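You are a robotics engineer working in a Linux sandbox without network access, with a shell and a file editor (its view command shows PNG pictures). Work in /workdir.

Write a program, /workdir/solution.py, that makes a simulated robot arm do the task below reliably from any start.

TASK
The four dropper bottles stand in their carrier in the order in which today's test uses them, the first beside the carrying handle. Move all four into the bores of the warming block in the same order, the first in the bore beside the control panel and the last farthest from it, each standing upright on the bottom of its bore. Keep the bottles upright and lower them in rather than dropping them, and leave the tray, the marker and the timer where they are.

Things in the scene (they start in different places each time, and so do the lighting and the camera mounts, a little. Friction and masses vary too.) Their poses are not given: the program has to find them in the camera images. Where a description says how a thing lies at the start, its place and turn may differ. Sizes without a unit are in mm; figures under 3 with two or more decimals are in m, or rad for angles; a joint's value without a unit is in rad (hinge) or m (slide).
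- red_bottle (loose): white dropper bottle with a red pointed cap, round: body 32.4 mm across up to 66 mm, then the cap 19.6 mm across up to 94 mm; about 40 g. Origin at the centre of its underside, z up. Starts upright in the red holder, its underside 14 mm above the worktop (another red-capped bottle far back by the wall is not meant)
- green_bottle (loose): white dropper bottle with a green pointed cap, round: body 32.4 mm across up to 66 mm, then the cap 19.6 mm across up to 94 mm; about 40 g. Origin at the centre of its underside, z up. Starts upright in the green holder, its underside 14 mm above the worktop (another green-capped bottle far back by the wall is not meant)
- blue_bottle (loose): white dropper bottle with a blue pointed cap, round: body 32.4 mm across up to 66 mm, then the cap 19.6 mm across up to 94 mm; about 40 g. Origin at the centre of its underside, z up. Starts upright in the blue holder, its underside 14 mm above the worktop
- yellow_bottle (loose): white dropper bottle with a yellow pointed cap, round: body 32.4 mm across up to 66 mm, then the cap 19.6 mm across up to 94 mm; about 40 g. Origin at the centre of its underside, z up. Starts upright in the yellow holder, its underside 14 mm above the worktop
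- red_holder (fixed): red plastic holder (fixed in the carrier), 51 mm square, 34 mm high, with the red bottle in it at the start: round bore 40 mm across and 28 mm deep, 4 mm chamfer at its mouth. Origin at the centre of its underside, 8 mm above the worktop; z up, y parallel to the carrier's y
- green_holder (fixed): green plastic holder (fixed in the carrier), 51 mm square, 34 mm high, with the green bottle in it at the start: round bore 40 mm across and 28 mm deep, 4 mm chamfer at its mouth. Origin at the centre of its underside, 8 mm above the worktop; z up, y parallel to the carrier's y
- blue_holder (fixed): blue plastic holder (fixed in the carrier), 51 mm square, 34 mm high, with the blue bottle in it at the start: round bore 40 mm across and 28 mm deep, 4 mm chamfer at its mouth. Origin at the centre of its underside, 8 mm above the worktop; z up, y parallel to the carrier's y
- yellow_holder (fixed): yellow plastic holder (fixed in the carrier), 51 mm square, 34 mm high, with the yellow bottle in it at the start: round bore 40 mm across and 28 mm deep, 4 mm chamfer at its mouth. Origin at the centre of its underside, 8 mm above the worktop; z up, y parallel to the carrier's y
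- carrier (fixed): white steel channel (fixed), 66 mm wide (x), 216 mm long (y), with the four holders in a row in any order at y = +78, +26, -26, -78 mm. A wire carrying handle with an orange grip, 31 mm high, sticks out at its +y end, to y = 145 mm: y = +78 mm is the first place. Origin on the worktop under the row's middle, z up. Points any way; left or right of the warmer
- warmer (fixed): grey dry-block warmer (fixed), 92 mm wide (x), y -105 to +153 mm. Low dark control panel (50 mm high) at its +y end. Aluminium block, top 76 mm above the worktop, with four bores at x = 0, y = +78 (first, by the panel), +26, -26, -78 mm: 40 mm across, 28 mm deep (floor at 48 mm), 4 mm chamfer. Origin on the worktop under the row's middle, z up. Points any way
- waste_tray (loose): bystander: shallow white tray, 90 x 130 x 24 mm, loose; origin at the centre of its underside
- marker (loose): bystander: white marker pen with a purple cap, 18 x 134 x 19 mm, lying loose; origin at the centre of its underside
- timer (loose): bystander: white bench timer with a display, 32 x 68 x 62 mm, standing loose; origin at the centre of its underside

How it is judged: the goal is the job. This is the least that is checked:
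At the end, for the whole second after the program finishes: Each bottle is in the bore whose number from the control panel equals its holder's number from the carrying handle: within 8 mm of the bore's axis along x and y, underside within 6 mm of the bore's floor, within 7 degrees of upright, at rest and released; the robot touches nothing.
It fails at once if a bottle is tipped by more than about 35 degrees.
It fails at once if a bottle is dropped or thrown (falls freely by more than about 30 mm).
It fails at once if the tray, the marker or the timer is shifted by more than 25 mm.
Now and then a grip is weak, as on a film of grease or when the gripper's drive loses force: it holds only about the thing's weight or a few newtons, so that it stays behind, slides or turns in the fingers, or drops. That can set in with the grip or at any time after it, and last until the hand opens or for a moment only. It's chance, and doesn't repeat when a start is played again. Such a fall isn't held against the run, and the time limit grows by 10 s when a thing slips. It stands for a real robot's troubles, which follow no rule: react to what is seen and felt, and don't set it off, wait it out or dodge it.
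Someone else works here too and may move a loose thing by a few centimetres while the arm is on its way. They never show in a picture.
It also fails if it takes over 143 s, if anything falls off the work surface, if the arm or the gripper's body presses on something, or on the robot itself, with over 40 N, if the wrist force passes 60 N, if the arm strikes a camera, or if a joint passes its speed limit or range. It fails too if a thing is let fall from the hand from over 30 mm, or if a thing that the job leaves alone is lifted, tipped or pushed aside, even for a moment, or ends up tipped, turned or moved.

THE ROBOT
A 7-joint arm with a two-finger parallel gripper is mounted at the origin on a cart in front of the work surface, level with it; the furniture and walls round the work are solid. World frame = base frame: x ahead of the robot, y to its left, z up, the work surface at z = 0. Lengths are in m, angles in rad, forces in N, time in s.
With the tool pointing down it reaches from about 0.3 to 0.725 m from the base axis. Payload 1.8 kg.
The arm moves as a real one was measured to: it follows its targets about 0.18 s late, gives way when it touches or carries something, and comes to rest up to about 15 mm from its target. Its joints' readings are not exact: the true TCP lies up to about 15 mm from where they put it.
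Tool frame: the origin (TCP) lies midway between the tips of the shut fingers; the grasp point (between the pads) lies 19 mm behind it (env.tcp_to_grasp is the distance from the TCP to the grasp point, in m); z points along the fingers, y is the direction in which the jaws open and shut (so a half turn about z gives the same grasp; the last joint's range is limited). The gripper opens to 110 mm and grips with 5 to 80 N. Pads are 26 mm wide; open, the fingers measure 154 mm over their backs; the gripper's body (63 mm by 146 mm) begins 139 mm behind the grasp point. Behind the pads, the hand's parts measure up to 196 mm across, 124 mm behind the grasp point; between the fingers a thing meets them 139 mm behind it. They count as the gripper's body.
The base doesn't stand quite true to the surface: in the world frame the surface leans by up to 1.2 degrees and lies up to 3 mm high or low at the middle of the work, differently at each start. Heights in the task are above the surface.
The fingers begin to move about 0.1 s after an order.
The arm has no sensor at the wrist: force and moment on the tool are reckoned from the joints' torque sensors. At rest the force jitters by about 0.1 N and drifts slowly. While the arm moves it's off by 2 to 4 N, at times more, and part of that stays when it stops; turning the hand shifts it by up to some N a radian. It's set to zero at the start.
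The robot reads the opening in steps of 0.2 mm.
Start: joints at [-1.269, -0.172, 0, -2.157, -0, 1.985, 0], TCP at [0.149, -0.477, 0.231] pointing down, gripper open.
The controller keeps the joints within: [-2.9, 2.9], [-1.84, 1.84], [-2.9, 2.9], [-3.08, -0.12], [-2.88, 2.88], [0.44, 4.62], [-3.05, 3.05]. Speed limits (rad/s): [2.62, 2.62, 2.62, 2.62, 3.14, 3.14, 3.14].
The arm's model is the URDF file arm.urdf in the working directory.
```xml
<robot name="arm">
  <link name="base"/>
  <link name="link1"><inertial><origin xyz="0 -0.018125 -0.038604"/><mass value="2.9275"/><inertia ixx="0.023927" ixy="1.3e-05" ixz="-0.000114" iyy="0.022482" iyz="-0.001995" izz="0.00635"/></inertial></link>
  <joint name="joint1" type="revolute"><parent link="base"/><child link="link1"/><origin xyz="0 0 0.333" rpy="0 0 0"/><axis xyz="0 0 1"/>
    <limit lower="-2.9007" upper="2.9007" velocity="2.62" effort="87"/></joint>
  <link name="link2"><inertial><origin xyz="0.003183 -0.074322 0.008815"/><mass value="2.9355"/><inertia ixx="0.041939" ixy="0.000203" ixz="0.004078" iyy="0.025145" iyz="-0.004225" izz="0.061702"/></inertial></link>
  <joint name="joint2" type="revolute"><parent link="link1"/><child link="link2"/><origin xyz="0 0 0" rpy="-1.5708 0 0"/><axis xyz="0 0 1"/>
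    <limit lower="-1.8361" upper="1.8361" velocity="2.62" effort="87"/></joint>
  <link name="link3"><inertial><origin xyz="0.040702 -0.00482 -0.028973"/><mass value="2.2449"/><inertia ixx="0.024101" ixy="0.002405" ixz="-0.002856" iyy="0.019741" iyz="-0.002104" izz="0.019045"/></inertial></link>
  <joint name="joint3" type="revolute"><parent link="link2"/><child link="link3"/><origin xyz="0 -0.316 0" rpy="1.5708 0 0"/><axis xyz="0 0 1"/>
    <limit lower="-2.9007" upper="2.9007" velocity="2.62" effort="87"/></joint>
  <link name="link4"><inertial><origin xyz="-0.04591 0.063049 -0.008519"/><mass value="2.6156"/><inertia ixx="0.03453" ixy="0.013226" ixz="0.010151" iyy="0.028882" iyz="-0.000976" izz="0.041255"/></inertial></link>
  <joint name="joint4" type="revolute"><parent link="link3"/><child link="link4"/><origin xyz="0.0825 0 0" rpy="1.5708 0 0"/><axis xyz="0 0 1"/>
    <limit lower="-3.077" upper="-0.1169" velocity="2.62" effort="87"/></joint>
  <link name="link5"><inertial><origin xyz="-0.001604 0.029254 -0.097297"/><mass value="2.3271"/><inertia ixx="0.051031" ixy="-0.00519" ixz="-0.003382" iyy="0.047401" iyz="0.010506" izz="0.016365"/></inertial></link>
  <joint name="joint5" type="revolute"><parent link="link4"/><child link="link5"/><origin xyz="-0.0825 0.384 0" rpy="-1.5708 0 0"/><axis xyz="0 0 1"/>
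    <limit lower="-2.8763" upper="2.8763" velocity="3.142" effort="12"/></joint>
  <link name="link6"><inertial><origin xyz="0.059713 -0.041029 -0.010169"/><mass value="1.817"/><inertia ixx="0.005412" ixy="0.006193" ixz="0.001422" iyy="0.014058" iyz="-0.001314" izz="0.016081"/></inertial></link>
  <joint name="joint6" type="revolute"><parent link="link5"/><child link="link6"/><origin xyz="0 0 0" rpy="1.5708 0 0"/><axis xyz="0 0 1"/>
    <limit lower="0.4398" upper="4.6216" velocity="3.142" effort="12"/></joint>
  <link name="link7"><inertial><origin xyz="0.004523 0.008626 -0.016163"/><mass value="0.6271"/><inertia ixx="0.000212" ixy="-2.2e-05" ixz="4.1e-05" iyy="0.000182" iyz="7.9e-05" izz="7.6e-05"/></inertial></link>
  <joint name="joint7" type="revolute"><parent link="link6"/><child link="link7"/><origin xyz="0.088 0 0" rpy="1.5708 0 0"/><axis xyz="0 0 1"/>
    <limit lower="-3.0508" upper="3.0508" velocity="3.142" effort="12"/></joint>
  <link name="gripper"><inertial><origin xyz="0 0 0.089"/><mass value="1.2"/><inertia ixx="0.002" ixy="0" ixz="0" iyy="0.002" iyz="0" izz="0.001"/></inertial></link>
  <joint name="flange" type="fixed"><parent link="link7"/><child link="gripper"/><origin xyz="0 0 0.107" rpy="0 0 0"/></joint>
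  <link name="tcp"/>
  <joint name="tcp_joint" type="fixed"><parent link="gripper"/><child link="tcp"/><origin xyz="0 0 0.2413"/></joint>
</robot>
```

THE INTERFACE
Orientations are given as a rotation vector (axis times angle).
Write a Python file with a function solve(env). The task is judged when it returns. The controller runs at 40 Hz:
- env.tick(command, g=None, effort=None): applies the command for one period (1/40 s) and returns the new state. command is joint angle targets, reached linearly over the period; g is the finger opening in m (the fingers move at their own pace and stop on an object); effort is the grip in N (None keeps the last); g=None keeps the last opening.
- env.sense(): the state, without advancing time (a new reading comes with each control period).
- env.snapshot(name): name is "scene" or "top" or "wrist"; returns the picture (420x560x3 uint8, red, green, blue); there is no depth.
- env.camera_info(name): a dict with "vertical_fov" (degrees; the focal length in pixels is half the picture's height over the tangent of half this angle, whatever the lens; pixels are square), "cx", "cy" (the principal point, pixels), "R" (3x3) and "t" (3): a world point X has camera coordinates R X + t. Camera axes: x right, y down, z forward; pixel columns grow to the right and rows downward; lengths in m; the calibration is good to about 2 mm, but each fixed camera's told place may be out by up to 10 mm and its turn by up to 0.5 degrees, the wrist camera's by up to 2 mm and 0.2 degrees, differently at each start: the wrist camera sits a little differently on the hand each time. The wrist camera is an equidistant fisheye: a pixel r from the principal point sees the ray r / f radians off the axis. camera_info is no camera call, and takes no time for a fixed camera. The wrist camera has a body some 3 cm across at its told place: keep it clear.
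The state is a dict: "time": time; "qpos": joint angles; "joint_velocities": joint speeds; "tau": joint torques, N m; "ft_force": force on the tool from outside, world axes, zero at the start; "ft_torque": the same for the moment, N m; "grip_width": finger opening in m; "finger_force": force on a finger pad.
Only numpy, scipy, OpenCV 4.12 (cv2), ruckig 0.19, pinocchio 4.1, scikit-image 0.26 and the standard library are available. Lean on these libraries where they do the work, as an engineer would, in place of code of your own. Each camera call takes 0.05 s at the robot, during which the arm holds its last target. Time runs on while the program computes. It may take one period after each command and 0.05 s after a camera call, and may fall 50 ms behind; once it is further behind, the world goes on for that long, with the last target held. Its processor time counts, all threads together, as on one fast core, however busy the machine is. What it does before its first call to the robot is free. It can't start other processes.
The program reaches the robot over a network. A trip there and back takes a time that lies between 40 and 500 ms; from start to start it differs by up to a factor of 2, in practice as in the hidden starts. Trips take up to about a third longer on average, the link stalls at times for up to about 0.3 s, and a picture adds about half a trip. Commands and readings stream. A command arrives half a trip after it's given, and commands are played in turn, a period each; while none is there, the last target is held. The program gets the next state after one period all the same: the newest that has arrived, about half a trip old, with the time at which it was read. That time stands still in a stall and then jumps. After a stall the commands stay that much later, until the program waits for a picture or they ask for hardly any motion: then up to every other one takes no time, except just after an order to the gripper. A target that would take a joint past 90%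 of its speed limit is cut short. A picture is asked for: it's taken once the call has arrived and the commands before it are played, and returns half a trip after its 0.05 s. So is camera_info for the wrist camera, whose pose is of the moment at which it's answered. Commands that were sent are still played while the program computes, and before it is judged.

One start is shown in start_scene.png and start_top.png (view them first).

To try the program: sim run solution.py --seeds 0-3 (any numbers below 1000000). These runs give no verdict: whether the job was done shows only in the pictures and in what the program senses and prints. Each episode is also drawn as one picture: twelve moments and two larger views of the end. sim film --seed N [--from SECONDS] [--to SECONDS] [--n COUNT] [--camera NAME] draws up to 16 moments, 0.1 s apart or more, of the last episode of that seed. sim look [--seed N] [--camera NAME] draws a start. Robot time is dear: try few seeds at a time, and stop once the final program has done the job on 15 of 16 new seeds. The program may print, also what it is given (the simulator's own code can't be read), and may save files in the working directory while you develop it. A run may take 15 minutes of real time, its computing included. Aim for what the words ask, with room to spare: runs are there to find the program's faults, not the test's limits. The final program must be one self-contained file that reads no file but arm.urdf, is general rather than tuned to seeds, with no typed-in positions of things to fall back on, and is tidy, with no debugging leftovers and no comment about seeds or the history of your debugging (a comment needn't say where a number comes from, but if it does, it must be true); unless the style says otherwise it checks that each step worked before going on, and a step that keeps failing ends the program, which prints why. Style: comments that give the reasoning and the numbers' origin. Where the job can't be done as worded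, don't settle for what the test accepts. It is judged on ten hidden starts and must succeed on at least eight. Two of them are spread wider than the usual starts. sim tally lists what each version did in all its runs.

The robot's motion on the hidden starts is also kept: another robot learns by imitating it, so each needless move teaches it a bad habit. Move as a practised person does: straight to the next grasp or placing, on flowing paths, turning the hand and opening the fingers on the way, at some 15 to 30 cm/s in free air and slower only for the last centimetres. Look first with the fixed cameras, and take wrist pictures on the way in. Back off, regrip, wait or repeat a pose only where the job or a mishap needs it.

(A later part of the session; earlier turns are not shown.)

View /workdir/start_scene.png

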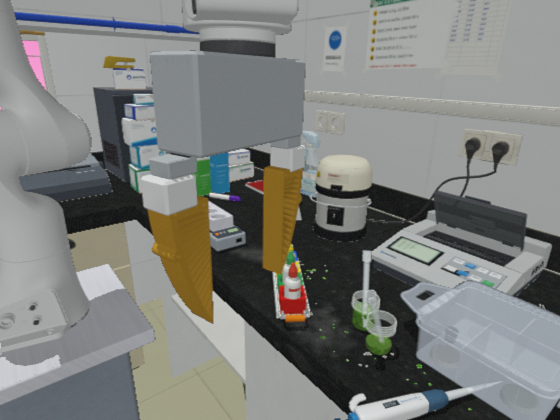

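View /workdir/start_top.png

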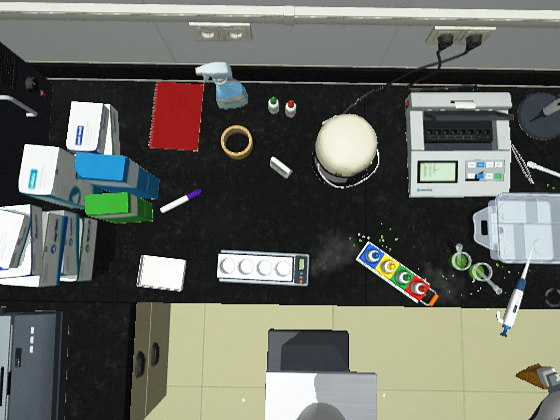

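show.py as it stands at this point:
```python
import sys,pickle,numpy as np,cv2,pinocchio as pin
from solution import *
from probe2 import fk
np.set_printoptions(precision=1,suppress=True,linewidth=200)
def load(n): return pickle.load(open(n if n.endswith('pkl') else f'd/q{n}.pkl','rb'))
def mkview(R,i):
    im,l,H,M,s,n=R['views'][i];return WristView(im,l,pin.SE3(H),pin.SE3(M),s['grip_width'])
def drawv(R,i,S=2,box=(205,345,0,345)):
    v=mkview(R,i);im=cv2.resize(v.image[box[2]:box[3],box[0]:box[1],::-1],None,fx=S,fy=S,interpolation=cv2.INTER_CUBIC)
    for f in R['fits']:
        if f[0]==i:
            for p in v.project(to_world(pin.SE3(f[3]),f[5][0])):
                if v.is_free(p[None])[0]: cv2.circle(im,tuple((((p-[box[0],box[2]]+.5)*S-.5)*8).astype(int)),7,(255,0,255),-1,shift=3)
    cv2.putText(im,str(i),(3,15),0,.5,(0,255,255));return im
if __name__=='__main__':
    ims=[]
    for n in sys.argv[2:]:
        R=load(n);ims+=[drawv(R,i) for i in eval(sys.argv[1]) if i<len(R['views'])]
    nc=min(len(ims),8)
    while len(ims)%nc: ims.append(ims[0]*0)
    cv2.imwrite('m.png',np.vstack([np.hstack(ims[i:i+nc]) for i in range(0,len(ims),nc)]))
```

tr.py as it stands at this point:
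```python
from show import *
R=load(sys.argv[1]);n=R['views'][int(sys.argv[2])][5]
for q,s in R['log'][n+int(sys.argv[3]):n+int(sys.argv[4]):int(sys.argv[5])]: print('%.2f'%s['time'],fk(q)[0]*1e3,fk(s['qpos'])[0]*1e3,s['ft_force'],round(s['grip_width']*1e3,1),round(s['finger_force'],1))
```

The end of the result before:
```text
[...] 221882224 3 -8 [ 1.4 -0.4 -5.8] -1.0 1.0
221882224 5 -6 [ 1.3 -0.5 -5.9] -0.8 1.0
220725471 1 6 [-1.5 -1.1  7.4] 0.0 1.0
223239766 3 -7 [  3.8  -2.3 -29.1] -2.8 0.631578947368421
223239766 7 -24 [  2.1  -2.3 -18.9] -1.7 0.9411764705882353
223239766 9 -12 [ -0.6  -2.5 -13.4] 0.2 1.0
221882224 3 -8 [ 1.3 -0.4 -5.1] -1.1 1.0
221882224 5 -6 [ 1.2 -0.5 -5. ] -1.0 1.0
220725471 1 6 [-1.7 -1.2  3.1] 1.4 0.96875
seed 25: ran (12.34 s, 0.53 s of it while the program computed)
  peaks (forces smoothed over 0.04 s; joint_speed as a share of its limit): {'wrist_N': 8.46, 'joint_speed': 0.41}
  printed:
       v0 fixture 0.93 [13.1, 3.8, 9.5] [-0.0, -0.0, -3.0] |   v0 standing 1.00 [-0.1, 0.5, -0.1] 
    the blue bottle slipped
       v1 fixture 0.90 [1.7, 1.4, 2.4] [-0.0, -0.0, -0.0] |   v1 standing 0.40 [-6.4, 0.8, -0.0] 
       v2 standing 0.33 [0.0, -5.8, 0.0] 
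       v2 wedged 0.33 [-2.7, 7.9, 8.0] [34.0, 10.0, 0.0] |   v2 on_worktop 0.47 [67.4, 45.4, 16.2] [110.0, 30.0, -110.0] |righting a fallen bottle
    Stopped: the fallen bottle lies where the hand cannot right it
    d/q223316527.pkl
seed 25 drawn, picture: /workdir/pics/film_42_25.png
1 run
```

```bash
cd /workdir; python - <<'E'
from show import *
B=(180,380,60,300)
cv2.imwrite('m.png',np.hstack([drawv(load('223316527'),i,3,B) for i in (1,2)]+[drawv(load('223239766'),7,3,B)]))
E
python tr.py 223316527 0 55 150 3
```

View /workdir/m.png

```text
4.24 [ 542.  -201.4   59.1] [ 541.7 -200.7   59.4] [-0.3 -0.2  2.8] 58.0 0.0
4.33 [ 542.  -201.4   59.1] [ 541.7 -200.7   59.4] [-0.4 -0.2  2.9] 46.4 0.0
4.41 [ 542.  -201.4   59.1] [ 541.8 -200.8   59.4] [-0.7 -0.1  3.9] 29.9 25.0
4.48 [ 542.  -201.4   59.6] [ 541.8 -200.8   59.4] [-0.6  0.2  3.9] 29.9 25.0
4.55 [ 542.  -201.4   63. ] [ 541.8 -200.8   59.4] [-0.7  0.1  4.1] 29.9 25.0
4.63 [ 542.  -201.4   71.7] [ 541.8 -200.8   59.5] [-0.5  0.   1.9] 29.9 25.0
4.71 [ 542.  -201.4   85.4] [ 541.7 -200.8   61.8] [-1.6  0.3  0.3] 31.2 5.0
4.78 [ 542.  -201.4  101.6] [ 541.5 -200.7   68.3] [-1.8  2.8 -0.2] 30.5 9.2
4.85 [ 542.  -201.4  117.6] [ 541.5 -200.7   81.1] [-2.2  0.4 -0.5] 32.3 0.0
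4.93 [ 542.  -201.4  129.1] [ 541.3 -200.7   99.3] [-0.4  0.4 -0.9] 29.6 25.0
4.99 [ 542.  -201.4  135.7] [ 541.2 -200.7  112.3] [-2.  -0.   3.3] 32.3 0.3
5.08 [ 542.  -201.3  137.4] [ 540.9 -200.7  128.4] [-1.3  1.1  2.3] 30.7 5.0
5.16 [ 542.  -201.3  137.4] [ 540.9 -200.7  135.8] [-2.  -0.1  4.2] 31.8 0.9
5.34 [ 542.  -201.4  137.4] [ 541.1 -200.8  138.2] [-1.7  0.9  1.8] 32.5 0.0
5.42 [ 542.  -201.4  136.9] [ 541.1 -200.8  138.3] [-1.8  1.   1.8] 33.4 0.0
5.49 [ 542.  -201.4  134.6] [ 541.2 -200.8  138.3] [-1.6  1.4  1.7] 28.6 0.0
5.57 [ 542.  -201.4  130.9] [ 541.2 -200.8  138.3] [-1.5  1.2  2.1] 8.1 0.0
5.64 [ 542.  -201.4  127.2] [ 541.4 -200.9  136.5] [-2.   0.6  2.7] 1.7 0.0
5.71 [ 542.  -201.4  123.4] [ 541.5 -200.9  133.1] [-1.   0.4  4.4] 0.4 0.0
5.78 [ 542.  -201.4  119.7] [ 541.6 -200.9  128.9] [-0.9  1.4  3.7] 0.4 0.0
5.87 [ 542.  -201.4  115.9] [ 541.6 -200.9  124.1] [-1.6  3.1  1.8] 0.4 0.0
5.94 [ 542.  -201.4  112.2] [ 541.6 -200.9  120. ] [-0.6  1.6  2.2] 0.4 0.0
6.02 [ 542.  -201.4  108.4] [ 541.6 -200.9  116.1] [-1.9  2.5  1.5] 0.4 0.0
6.08 [ 542.  -201.4  104.7] [ 541.6 -200.9  112.7] [-2.2  2.1  1.7] 0.4 0.0
6.14 [ 542.  -201.4  100.9] [ 541.6 -200.9  109.9] [-0.7  2.   1.6] 0.4 0.0
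6.22 [ 542.  -201.4   97.2] [ 541.7 -200.9  105.8] [-1.   1.3  4. ] 0.4 0.0
6.32 [ 542.  -201.4   93.4] [ 541.7 -200.9  101.4] [-2.1  0.8  3.8] 0.4 0.0
6.39 [ 542.  -201.4   89.7] [ 541.7 -200.9   97.7] [-1.9 -0.5  3.1] 0.4 0.0
6.46 [ 542.  -201.4   85.9] [ 541.7 -200.8   94.4] [-1.7 -1.1  2.3] 0.4 0.0
6.53 [ 542.  -201.4   82.2] [ 541.6 -200.8   90.6] [-1.  -1.1  1.7] 0.4 0.0
6.61 [ 542.  -201.4   78.4] [ 541.6 -200.8   86.9] [-1.1 -1.3  1.4] 0.4 0.0
6.69 [ 542.  -201.4   74.7] [ 541.6 -200.8   82.7] [-2.5  0.6  1.8] 0.4 0.0
```

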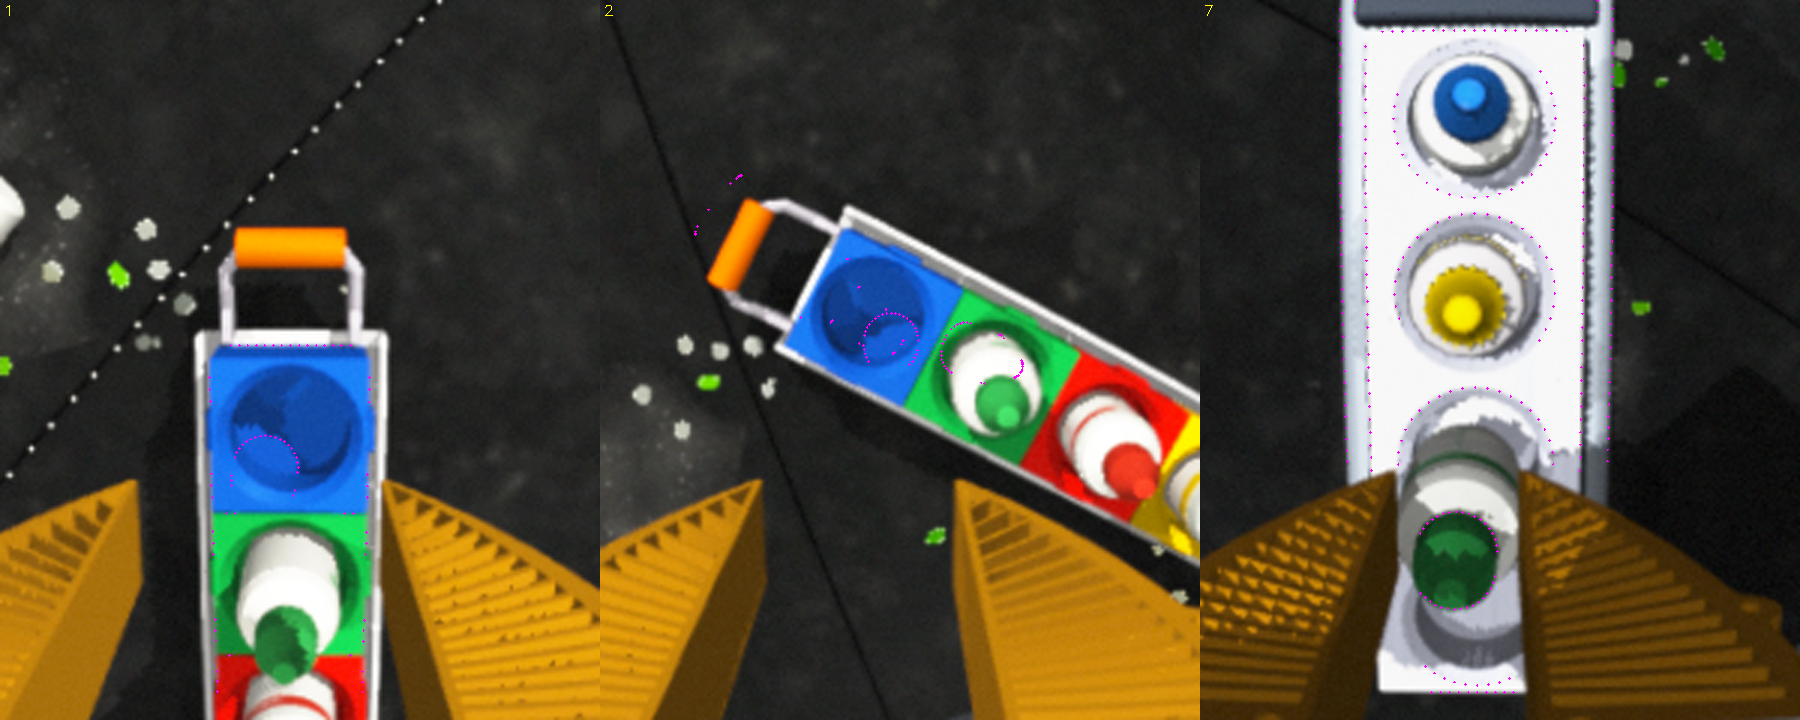

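```bash
cd /workdir && wc -l solution.py && sed -n 1,420p solution.py
```

```bash
cd /workdir && sed -n 420,800p solution.py
```

```bash
cd /workdir && sed -n 800,1250p solution.py
```

```text
1293 solution.py
"""Move four dropper bottles from their carrier into the warming block, keeping their order.

One overhead picture gives the rough poses of the carrier and the warmer. On the way in to each
grasp and each bore, a wrist picture gives the pose relative to the hand to about a millimetre.
The bottles are gripped from above, with the jaws across the row, and set down by touch.
A bottle that slips is measured in the hand, gripped anew, or found and picked up again.

Lengths are in m. The world frame is the one that the joint readings give.
"""
from collections import namedtuple

import cv2
import numpy as np
import pinocchio as pin
from ruckig import InputParameter, Ruckig, Trajectory
from scipy.optimize import linear_sum_assignment
from scipy.spatial.transform import Rotation
from skimage.feature import peak_local_max

cv2.setNumThreads(1)                        # the time of all threads counts

# Sizes from the task.
PLACES = (0.078, 0.026, -0.026, -0.078)     # y of the holders and of the bores, first to last
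BODY_RADIUS, BODY_HEIGHT = 0.0162, 0.066
CAP_RADIUS, BOTTLE_HEIGHT = 0.0098, 0.094
HOLDER_HALF, HOLDER_FOOT, HOLDER_FLOOR, HOLDER_TOP = 0.0255, 0.008, 0.014, 0.042
BORE_FLOOR, BLOCK_TOP = 0.048, 0.076
HANDLE_TOP, PANEL_TOP = 0.031, 0.050

# Sizes fitted to wrist pictures, with the bores' spacing as the scale. Level rectangles are
# (centre x, centre y, half size in x, half size in y, height).
BLOCK = (0.0, 0.0, 0.0320, 0.1044, BLOCK_TOP)
HOUSING = (0.0, 0.0244, 0.0455, 0.1283, 0.036)      # its outline against the worktop
PANEL = (0.0, 0.1298, 0.0400, 0.0178, 0.041)        # the dark field
DISPLAY = (-0.0160, 0.1313, 0.0149, 0.0068, 0.047)
MOUTH_RADIUS = 0.0237                               # outer edge of a bore's chamfer
# The caps differ a little: (radius, height) of the foot, of the top of the collar and of the tip.
SLIM_CAP = ((0.0092, 0.0668), (0.0088, 0.0811), (0.0034, 0.0945))
CAPS = {"red": SLIM_CAP, "green": SLIM_CAP, "blue": SLIM_CAP,
        "yellow": ((0.0098, 0.0674), (0.0094, 0.0769), (0.0042, 0.0928))}
BODY = ((0.0152, 0.001), (0.0152, 0.056))           # as it looks, up to the shoulder; by eye

# OpenCV hues (0..180) of the plastics.
HUES = {"red": 0, "yellow": 27, "green": 67, "blue": 110}
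ORANGE_HUE = 14

UP = np.array([0.0, 0.0, 1.0])
WORLD = pin.SE3.Identity()


class Failure(Exception):
    """A step that cannot be made to work. The message says why."""


def turn(angle):
    """Rotation about the vertical."""
    return pin.exp3(angle * UP)


def pitch(angle):
    """Rotation about y, which for the hand is the direction in which the jaws move."""
    return pin.exp3(np.array([0.0, angle, 0.0]))


def heading(rotation):
    """Direction of a frame's x axis as seen from above."""
    return np.arctan2(rotation[1, 0], rotation[0, 0])


def bearing(point):
    return np.arctan2(point[1], point[0])


def apart(a, b):
    """Distance between two points as seen from above."""
    return np.linalg.norm((a - b)[:2])


def span(half, step):
    """Values from about -half to half, zero among them."""
    return np.arange(-round(half / step), round(half / step) + 1) * step


def to_world(pose, points):
    return points @ pose.rotation.T + pose.translation


def standing(fixture, place, floor):
    """Pose of a bottle that stands in the middle of a holder or a bore."""
    return pin.SE3(fixture.rotation, fixture.act(np.array([0.0, PLACES[place], floor])))


# -------------------------------------------------------------------------------------------------
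# Pictures
# -------------------------------------------------------------------------------------------------
def told_pose(info):
    return pin.SE3(np.array(info["R"], float), np.array(info["t"], float)).inverse()


def sample(image, pixels):
    return cv2.remap(image, pixels.astype(np.float32), None, cv2.INTER_LINEAR)


def hue_mask(rgb, hue, spread=9):
    hsv = cv2.cvtColor(rgb, cv2.COLOR_RGB2HSV).astype(int)
    near = np.abs((hsv[..., 0] - hue + 90) % 180 - 90) <= spread
    return near & (hsv[..., 1] > 110) & (hsv[..., 2] > 50)


class View:
    """A picture together with the lens and the pose (camera to world) it was taken with."""

    def __init__(self, image, info, pose, fisheye=False):
        self.image = np.ascontiguousarray(image)
        self.focal = image.shape[0] / 2 / np.tan(np.radians(info["vertical_fov"]) / 2)
        self.centre = np.array([info["cx"], info["cy"]])
        self.pose, self.fisheye = pose, fisheye

    def project(self, points):
        p = (points - self.pose.translation) @ self.pose.rotation
        off_axis = np.maximum(np.hypot(p[..., 0], p[..., 1]), 1e-9)
        scale = np.arctan2(off_axis, p[..., 2]) / off_axis if self.fisheye else 1 / p[..., 2]
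        return self.centre + self.focal * p[..., :2] * scale[..., None]

    def patch(self, pose, xs, ys, height):
        """The picture resampled on a level grid in a thing's frame, indexed [x, y]."""
        return sample(self.image, self.project(to_world(pose, grid(xs, ys, height))))


def grid(xs, ys, height):
    x, y = np.meshgrid(xs, ys, indexing="ij")
    return np.dstack([x, y, np.full_like(x, height)])


# -------------------------------------------------------------------------------------------------
# Overhead camera: rough poses (good to 2 cm or so), which end is which, and the colours' order
# -------------------------------------------------------------------------------------------------
CELL = 0.004                                # a little coarser than the camera's 3 mm pixels
PLAN_X = np.arange(0.12, 0.92, CELL)        # the arm's reach, and half a template around it
PLAN_Y = np.arange(-0.72, 0.72, CELL)
HALF_TURN = np.radians(np.arange(0, 180, 3))


def match_plan(plan, boxes, angles, count):
    """The poses of the best few matches of a turned template in a plan view, the best first.

    The template is painted from boxes (x0, x1, y0, y1, value). It is given zero mean and scaled
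    so that the score is the contrast between its bright and its dark parts.
    """
    half = 44
    x, y = np.meshgrid(*[np.arange(-half, half + 1) * CELL] * 2, indexing="ij")
    scores = []
    for angle in angles:
        u, v = x * np.cos(angle) + y * np.sin(angle), y * np.cos(angle) - x * np.sin(angle)
        template = np.full(x.shape, np.nan, np.float32)
        for x0, x1, y0, y1, value in boxes:
            template[(u >= x0) & (u <= x1) & (v >= y0) & (v <= y1)] = value
        template = np.nan_to_num(template - np.nanmean(template))
        scores.append(cv2.matchTemplate(plan, template / np.abs(template).sum(), cv2.TM_CCORR))
    best = np.max(scores, axis=0)
    peaks = peak_local_max(best, round(0.08 / CELL), exclude_border=False, num_peaks=count)
    return [pin.SE3(turn(angles[np.argmax([score[i, j] for score in scores])]),
                    np.array([PLAN_X[i + half], PLAN_Y[j + half], 0])) for i, j in peaks]


def best_marked(view, poses, mark, height, what):
    """Of the poses and their half turns, the one with the clearest mark at its +y end.

    Clutter can match a plain outline nearly as well as the thing itself, so the mark decides both
    which thing and which end it is. `mark` scores a patch of 2 mm cells from 0 to about 1.
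    """
    poses = poses + [pose * pin.SE3(turn(np.pi), np.zeros(3)) for pose in poses]
    xs, ys = np.arange(-0.060, 0.060, 0.002), np.arange(0.070, 0.190, 0.002)
    scores = [mark(view.patch(pose, xs, ys, height)) for pose in poses]
    if max(scores, default=0) < 0.4:
        raise Failure(f"the overhead camera does not find {what}")
    return poses[int(np.argmax(scores))]


def handle_mark(patch):
    """How much of the orange grip (some 40 x 14 mm, or 140 cells) lies beyond the holders."""
    return hue_mask(patch[15:45, 25:45], ORANGE_HUE, 7).sum() / 140


def panel_mark(patch):
    """Likeness to the dark panel with its pale green display and its orange knob."""
    panel = np.full((38, 16, 3), (65, 70, 80), np.uint8)
    panel[3:18, 4:12] = (185, 220, 160)
    panel[32:37, 6:11] = (255, 130, 20)
    panel = cv2.GaussianBlur(panel, (0, 0), 0.8)
    # Matched on the lack of blue, in which the grey and white parts around it are blank.
    patch, panel = (p[..., :2].max(axis=2).astype(np.float32) - p[..., 2] for p in (patch, panel))
    panel -= panel.mean()
    strength = cv2.matchTemplate(patch, panel, cv2.TM_CCORR) / (panel ** 2).sum()
    likeness = cv2.matchTemplate(patch, panel, cv2.TM_CCOEFF_NORMED)
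    return (np.clip(2 * strength, 0, 1) * likeness).max()


def holder_colours(view, pose):
    """The four colours in the order of the places, or None if they are not all there."""
    square = span(0.022, 0.002)
    tops = [view.patch(pose, square, square + y, HOLDER_TOP) for y in PLACES]
    share = np.array([[hue_mask(top, hue).mean() for hue in HUES.values()] for top in tops])
    places, colours = linear_sum_assignment(share, maximize=True)
    # A holder's colour fills about half of its square; the rest is the white bottle.
    return [list(HUES)[c] for c in colours] if share[places, colours].min() > 0.25 else None


def find_carrier(view):
    """Pose of the carrier, and the holders' colours starting at the handle."""
    plan = view.patch(WORLD, PLAN_X, PLAN_Y, HOLDER_TOP)
    coloured = sum(hue_mask(plan, hue) for hue in HUES.values()).astype(np.float32)
    strip = [(-0.045, 0.045, -0.122, 0.122, 0), (-0.026, 0.026, -0.104, 0.104, 1)]
    rows = [pose for pose in match_plan(coloured, strip, HALF_TURN, 5)
            if holder_colours(view, pose)]
    pose = best_marked(view, rows, handle_mark, HANDLE_TOP, "the carrier with its handle")
    return pose, holder_colours(view, pose)


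def find_warmer(view):
    """Pose of the warmer: a bright block in a grey housing on the dark worktop."""
    plan = view.patch(WORLD, PLAN_X, PLAN_Y, BLOCK_TOP).min(axis=2).astype(np.float32)
    bright = np.minimum(plan / 150, 1)          # clipped, so that shade counts as much as glare
    block = (-0.033, 0.033, -0.106, 0.106, 1)
    either_way = [(-0.066, 0.066, -0.130, 0.130, 0), (-0.046, 0.046, -0.105, 0.105, 0.55), block]
    pose = best_marked(view, match_plan(bright, either_way, HALF_TURN, 5), panel_mark, PANEL_TOP,
                       "the warmer with its control panel")
    # Now that the panel's end is known, the whole shape gives a better pose.
    with_panel = [(-0.066, 0.066, -0.125, 0.170, 0), (-0.046, 0.046, -0.105, 0.153, 0.55),
                  (-0.038, 0.038, 0.110, 0.148, 0.4), block]
    angles = heading(pose.rotation) + np.radians(np.arange(-4, 5))
    return min(match_plan(bright, with_panel, angles, 5),
               key=lambda match: apart(match.translation, pose.translation))


def blobs(mask, points, least):
    """Centres of the mask's patches of at least so many cells, the largest first."""
    count, labels, stats, _ = cv2.connectedComponentsWithStats(mask.astype(np.uint8))
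    order = sorted(range(1, count), key=lambda i: -stats[i, cv2.CC_STAT_AREA])
    return [points[labels == i].mean(axis=0) for i in order if stats[i, cv2.CC_STAT_AREA] >= least]


def new_colour(before, now, colour):
    """Places where a colour shows that was not there before: where a dropped cap may be."""
    height = 0.045                              # between a lying and a standing bottle's cap
    old, new = (view.patch(WORLD, PLAN_X, PLAN_Y, height) for view in (before, now))
    known = cv2.dilate(hue_mask(old, HUES[colour], 12).astype(np.uint8), np.ones((3, 3)))
    # The narrow spread of hues keeps the orange fingers out of the yellow.
    return blobs(hue_mask(new, HUES[colour], 6) & (known == 0), grid(PLAN_X, PLAN_Y, height), 6)


# -------------------------------------------------------------------------------------------------
# Wrist camera: outlines of known size are fitted to the picture's edges, and the size gives the
# depth. Poses come out relative to the hand, so the errors of the joint readings drop out.
# -------------------------------------------------------------------------------------------------
# Points on a thing's edges in its own frame, the directions of the edges there, the directions
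# in which the picture gets darker or less coloured, and the layer in which to look for each.
Outline = namedtuple("Outline", "points tangents normals layers")
GREY = "grey"
COLUMNS = (150, 410)                        # whatever is searched for lies mid-picture
CIRCLE = np.array([[np.cos(a), np.sin(a), 0] for a in np.arange(40) * 2 * np.pi / 40])
CAP_MIDDLE = 0.080 * UP
FIXED = 1e-4                                # as a sigma: this part of a pose is not to be fitted
# Share of an outline that must be found. Right fits mostly give 0.8 to 1. A wrong fit of the
# warmer, with its many parallel edges, can give 0.7; the coloured things are less easily mistaken.
GOOD_GREY_FIT, GOOD_FIT = 0.73, 0.6


class WristView(View):
    """A wrist picture, split into layers that are bright where a certain thing is."""

    def __init__(self, image, info, hand, mount, opening):
        super().__init__(image, info, hand * mount, fisheye=True)
        self.hand = hand
        r, g, b = cv2.split(cv2.GaussianBlur(self.image.astype(np.float32), (5, 5), 0.7))
        self.layers = {GREY: r + g + b, "red": r - cv2.max(g, b), "green": g - cv2.max(r, b),
                       "blue": b - cv2.max(r, g), "yellow": cv2.min(r, g) - b}
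        # Steps are measured against the brightness around them, so that an edge counts the same
        # in the hand's shadow as in the light. The unit is 2 %, as the chamfers are that faint.
        self.unit = (cv2.dilate(self.layers[GREY], np.ones((5, 5), np.uint8)) + 30) / 50
        self.free = np.zeros(image.shape[:2], np.uint8)
        self.free[4:335, 4:-4] = 1              # the gripper's body fills the rows below
        for side in (-1, 1):
            inner, outer = side * (opening / 2 - 0.002), side * (opening / 2 + 0.080)
            finger = np.array([[0.012, inner, 0.004], [0.012, outer, 0.004], [0.0, inner, -0.120],
                               [-0.120, outer, 0.004], [-0.120, inner, 0.004]])
            pixels = self.project(to_world(hand, finger)).astype(np.int32)
            cv2.fillConvexPoly(self.free, cv2.convexHull(pixels), 0)

    def is_free(self, pixels):
        """Which pixels the hand itself does not cover."""
        return sample(self.free, pixels[None])[0] > 0

    def behind_bottle(self, points, bottle):
        """Which of the world points a bottle hides (with 3 mm to spare)."""
        heights = np.arange(0.004, BOTTLE_HEIGHT, 0.006)
        radii = np.where(heights < BODY_HEIGHT, BODY_RADIUS, CAP_RADIUS) + 0.003
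        balls = to_world(bottle, heights[:, None] * UP) - self.pose.translation
        rays = points - self.pose.translation
        lengths = np.linalg.norm(rays, axis=1, keepdims=True)
        along = rays / lengths @ balls.T
        miss = (balls ** 2).sum(axis=1) - along ** 2
        return ((miss < radii ** 2) & (along < lengths)).any(axis=1)


def level_outline(points, normals, layer):
    return Outline(points, np.cross(normals, UP), normals, np.full(len(points), layer))


def rectangle_outline(rectangle, layer):
    x, y, half_x, half_y, height = rectangle
    points, normals = [], []
    for sign in (-1, 1):
        for v in span(half_y - 0.004, 0.004):
            points.append([x + sign * half_x, y + v, height])
            normals.append([sign, 0, 0])
        for u in span(half_x - 0.004, 0.003):
            points.append([x + u, y + sign * half_y, height])
            normals.append([0, sign, 0])
    return level_outline(np.array(points), np.array(normals, float), layer)


def join(outlines):
    return Outline(*map(np.concatenate, zip(*outlines)))


def part_of(outline, keep):
    return Outline(*(field[keep] for field in outline))


def without_hidden(view, pose, outline, bottles):
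    points = to_world(pose, outline.points)
    seen = np.ones(len(points), bool)
    for bottle in bottles:
        seen &= ~view.behind_bottle(points, bottle)
    return part_of(outline, seen)


def carrier_outline(view, pose, colours, filled):
    """Where each holder's colour ends.

    That is at the top edges that face away from the camera, but for the lugs in the middle of
    the sides, and at the foot of an end wall that faces it.
    """
    eye, parts = pose.actInv(view.pose.translation), []
    for y, colour in zip(PLACES, colours):
        top, foot = (rectangle_outline((0, y, HOLDER_HALF, HOLDER_HALF, height), colour)
                     for height in (HOLDER_TOP, HOLDER_FOOT))
        faces_away = ((top.points - eye) * top.normals).sum(axis=1) > 0
        at_end = np.abs(top.points[:, 1]) > PLACES[0] + HOLDER_HALF - 0.001
        parts += [part_of(top, faces_away & (np.abs(top.points[:, 1] - y) > 0.010)),
                  part_of(foot, ~faces_away & at_end)]
    bottles = [standing(pose, k, HOLDER_FLOOR) for k in filled]
    return without_hidden(view, pose, join(parts), bottles)


def warmer_outline(view, pose, filled, held=()):
    """The block's top edges and the bores' mouths, and below them the housing and the panel."""
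    dark = rectangle_outline(PANEL, GREY)
    low = join([dark._replace(normals=-dark.normals), rectangle_outline(DISPLAY, GREY),
                rectangle_outline(HOUSING, GREY)])
    # The block hides the low points whose line of sight passes through its top face.
    sight = pose.actInv(view.pose.translation) - low.points
    passing = low.points + sight * (BLOCK_TOP - low.points[:, 2:]) / sight[:, 2:]
    beside = (np.abs(passing[:, :2]) > np.add(BLOCK[2:4], 0.003)).any(axis=1)
    parts = [part_of(low, beside), rectangle_outline(BLOCK, GREY)]
    parts += [level_outline(CIRCLE * MOUTH_RADIUS + [0, y, BLOCK_TOP], -CIRCLE, GREY)
              for y in PLACES]
    bottles = [standing(pose, k, BORE_FLOOR) for k in filled] + list(held)
    return without_hidden(view, pose, join(parts), bottles)


def silhouette(view, pose, profile, layer):
    """Outline of a round part: for each direction across the line of sight, its outermost point."""
    surface = np.vstack([CIRCLE * radius + height * UP for radius, height in profile])
    rays = surface - pose.actInv(view.pose.translation)
    rays /= np.linalg.norm(rays, axis=1, keepdims=True)
    sight = rays.mean(axis=0)
    across = Rotation.align_vectors([sight], [UP])[0].apply(CIRCLE)
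    return Outline(surface[np.argmax(across @ rays.T, axis=1)], np.cross(across, sight), across,
                   np.full(len(across), layer))


def moved(pose, step, pivot):
    """The pose shifted by step[:3] and turned by step[3:] about a point, in its own frame."""
    rotation = pin.exp3(step[3:])
    return pose * pin.SE3(rotation, step[:3] + pivot - rotation @ pivot)


def in_picture(view, pose, outline):
    """The outline's pixels and its unit normals in the picture."""
    pixels, along, out = (view.project(to_world(pose, outline.points + 1e-4 * shift))
                          for shift in (0, outline.tangents, outline.normals))
    normals = (along - pixels)[:, ::-1] * [1, -1]
    normals /= np.linalg.norm(normals, axis=1, keepdims=True)
    return pixels, normals * np.sign((normals * (out - pixels)).sum(axis=1, keepdims=True))


def pixel_change(view, pose, outline, pivot):
    """Derivatives of the outline's pixels by the six parts of a step, indexed [point, uv, part]."""
    pixels = [view.project(to_world(moved(pose, step, pivot), outline.points))
              for step in 1e-5 * np.eye(7, 6, -1)]
    return np.stack([(p - pixels[0]) / 1e-5 for p in pixels[1:]], axis=2)


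def search(view, pose, outline, pivot, blur, x=0, y=0, z=0, tilt=0, yaw=0):
    """Of the poses on a grid of steps, the one that has the most edges under the outline."""
    pixels, normals = in_picture(view, pose, outline)
    change = pixel_change(view, pose, outline, pivot).transpose(0, 2, 1).astype(np.float32)
    steps = np.stack(np.meshgrid(x, y, z, 0, tilt, yaw), axis=-1).reshape(-1, 6).astype(np.float32)
    pixels, normals = (pixels - [COLUMNS[0], 0]).astype(np.float32), normals.astype(np.float32)
    box = np.s_[:, COLUMNS[0]:COLUMNS[1]]
    score = np.zeros(len(steps))
    for name in np.unique(outline.layers):
        mine = outline.layers == name
        layer = view.layers[name][box]
        if name != GREY:                    # only where a colour ends, not where it is shaded
            layer = np.clip(layer, 0, 3 * cv2.blur(view.unit[box], (15, 15)))
        layer = cv2.GaussianBlur(layer, (0, 0), blur)
        dx, dy = (cv2.Sobel(layer, -1, i, 1 - i, scale=blur / 8) for i in (1, 0))
```

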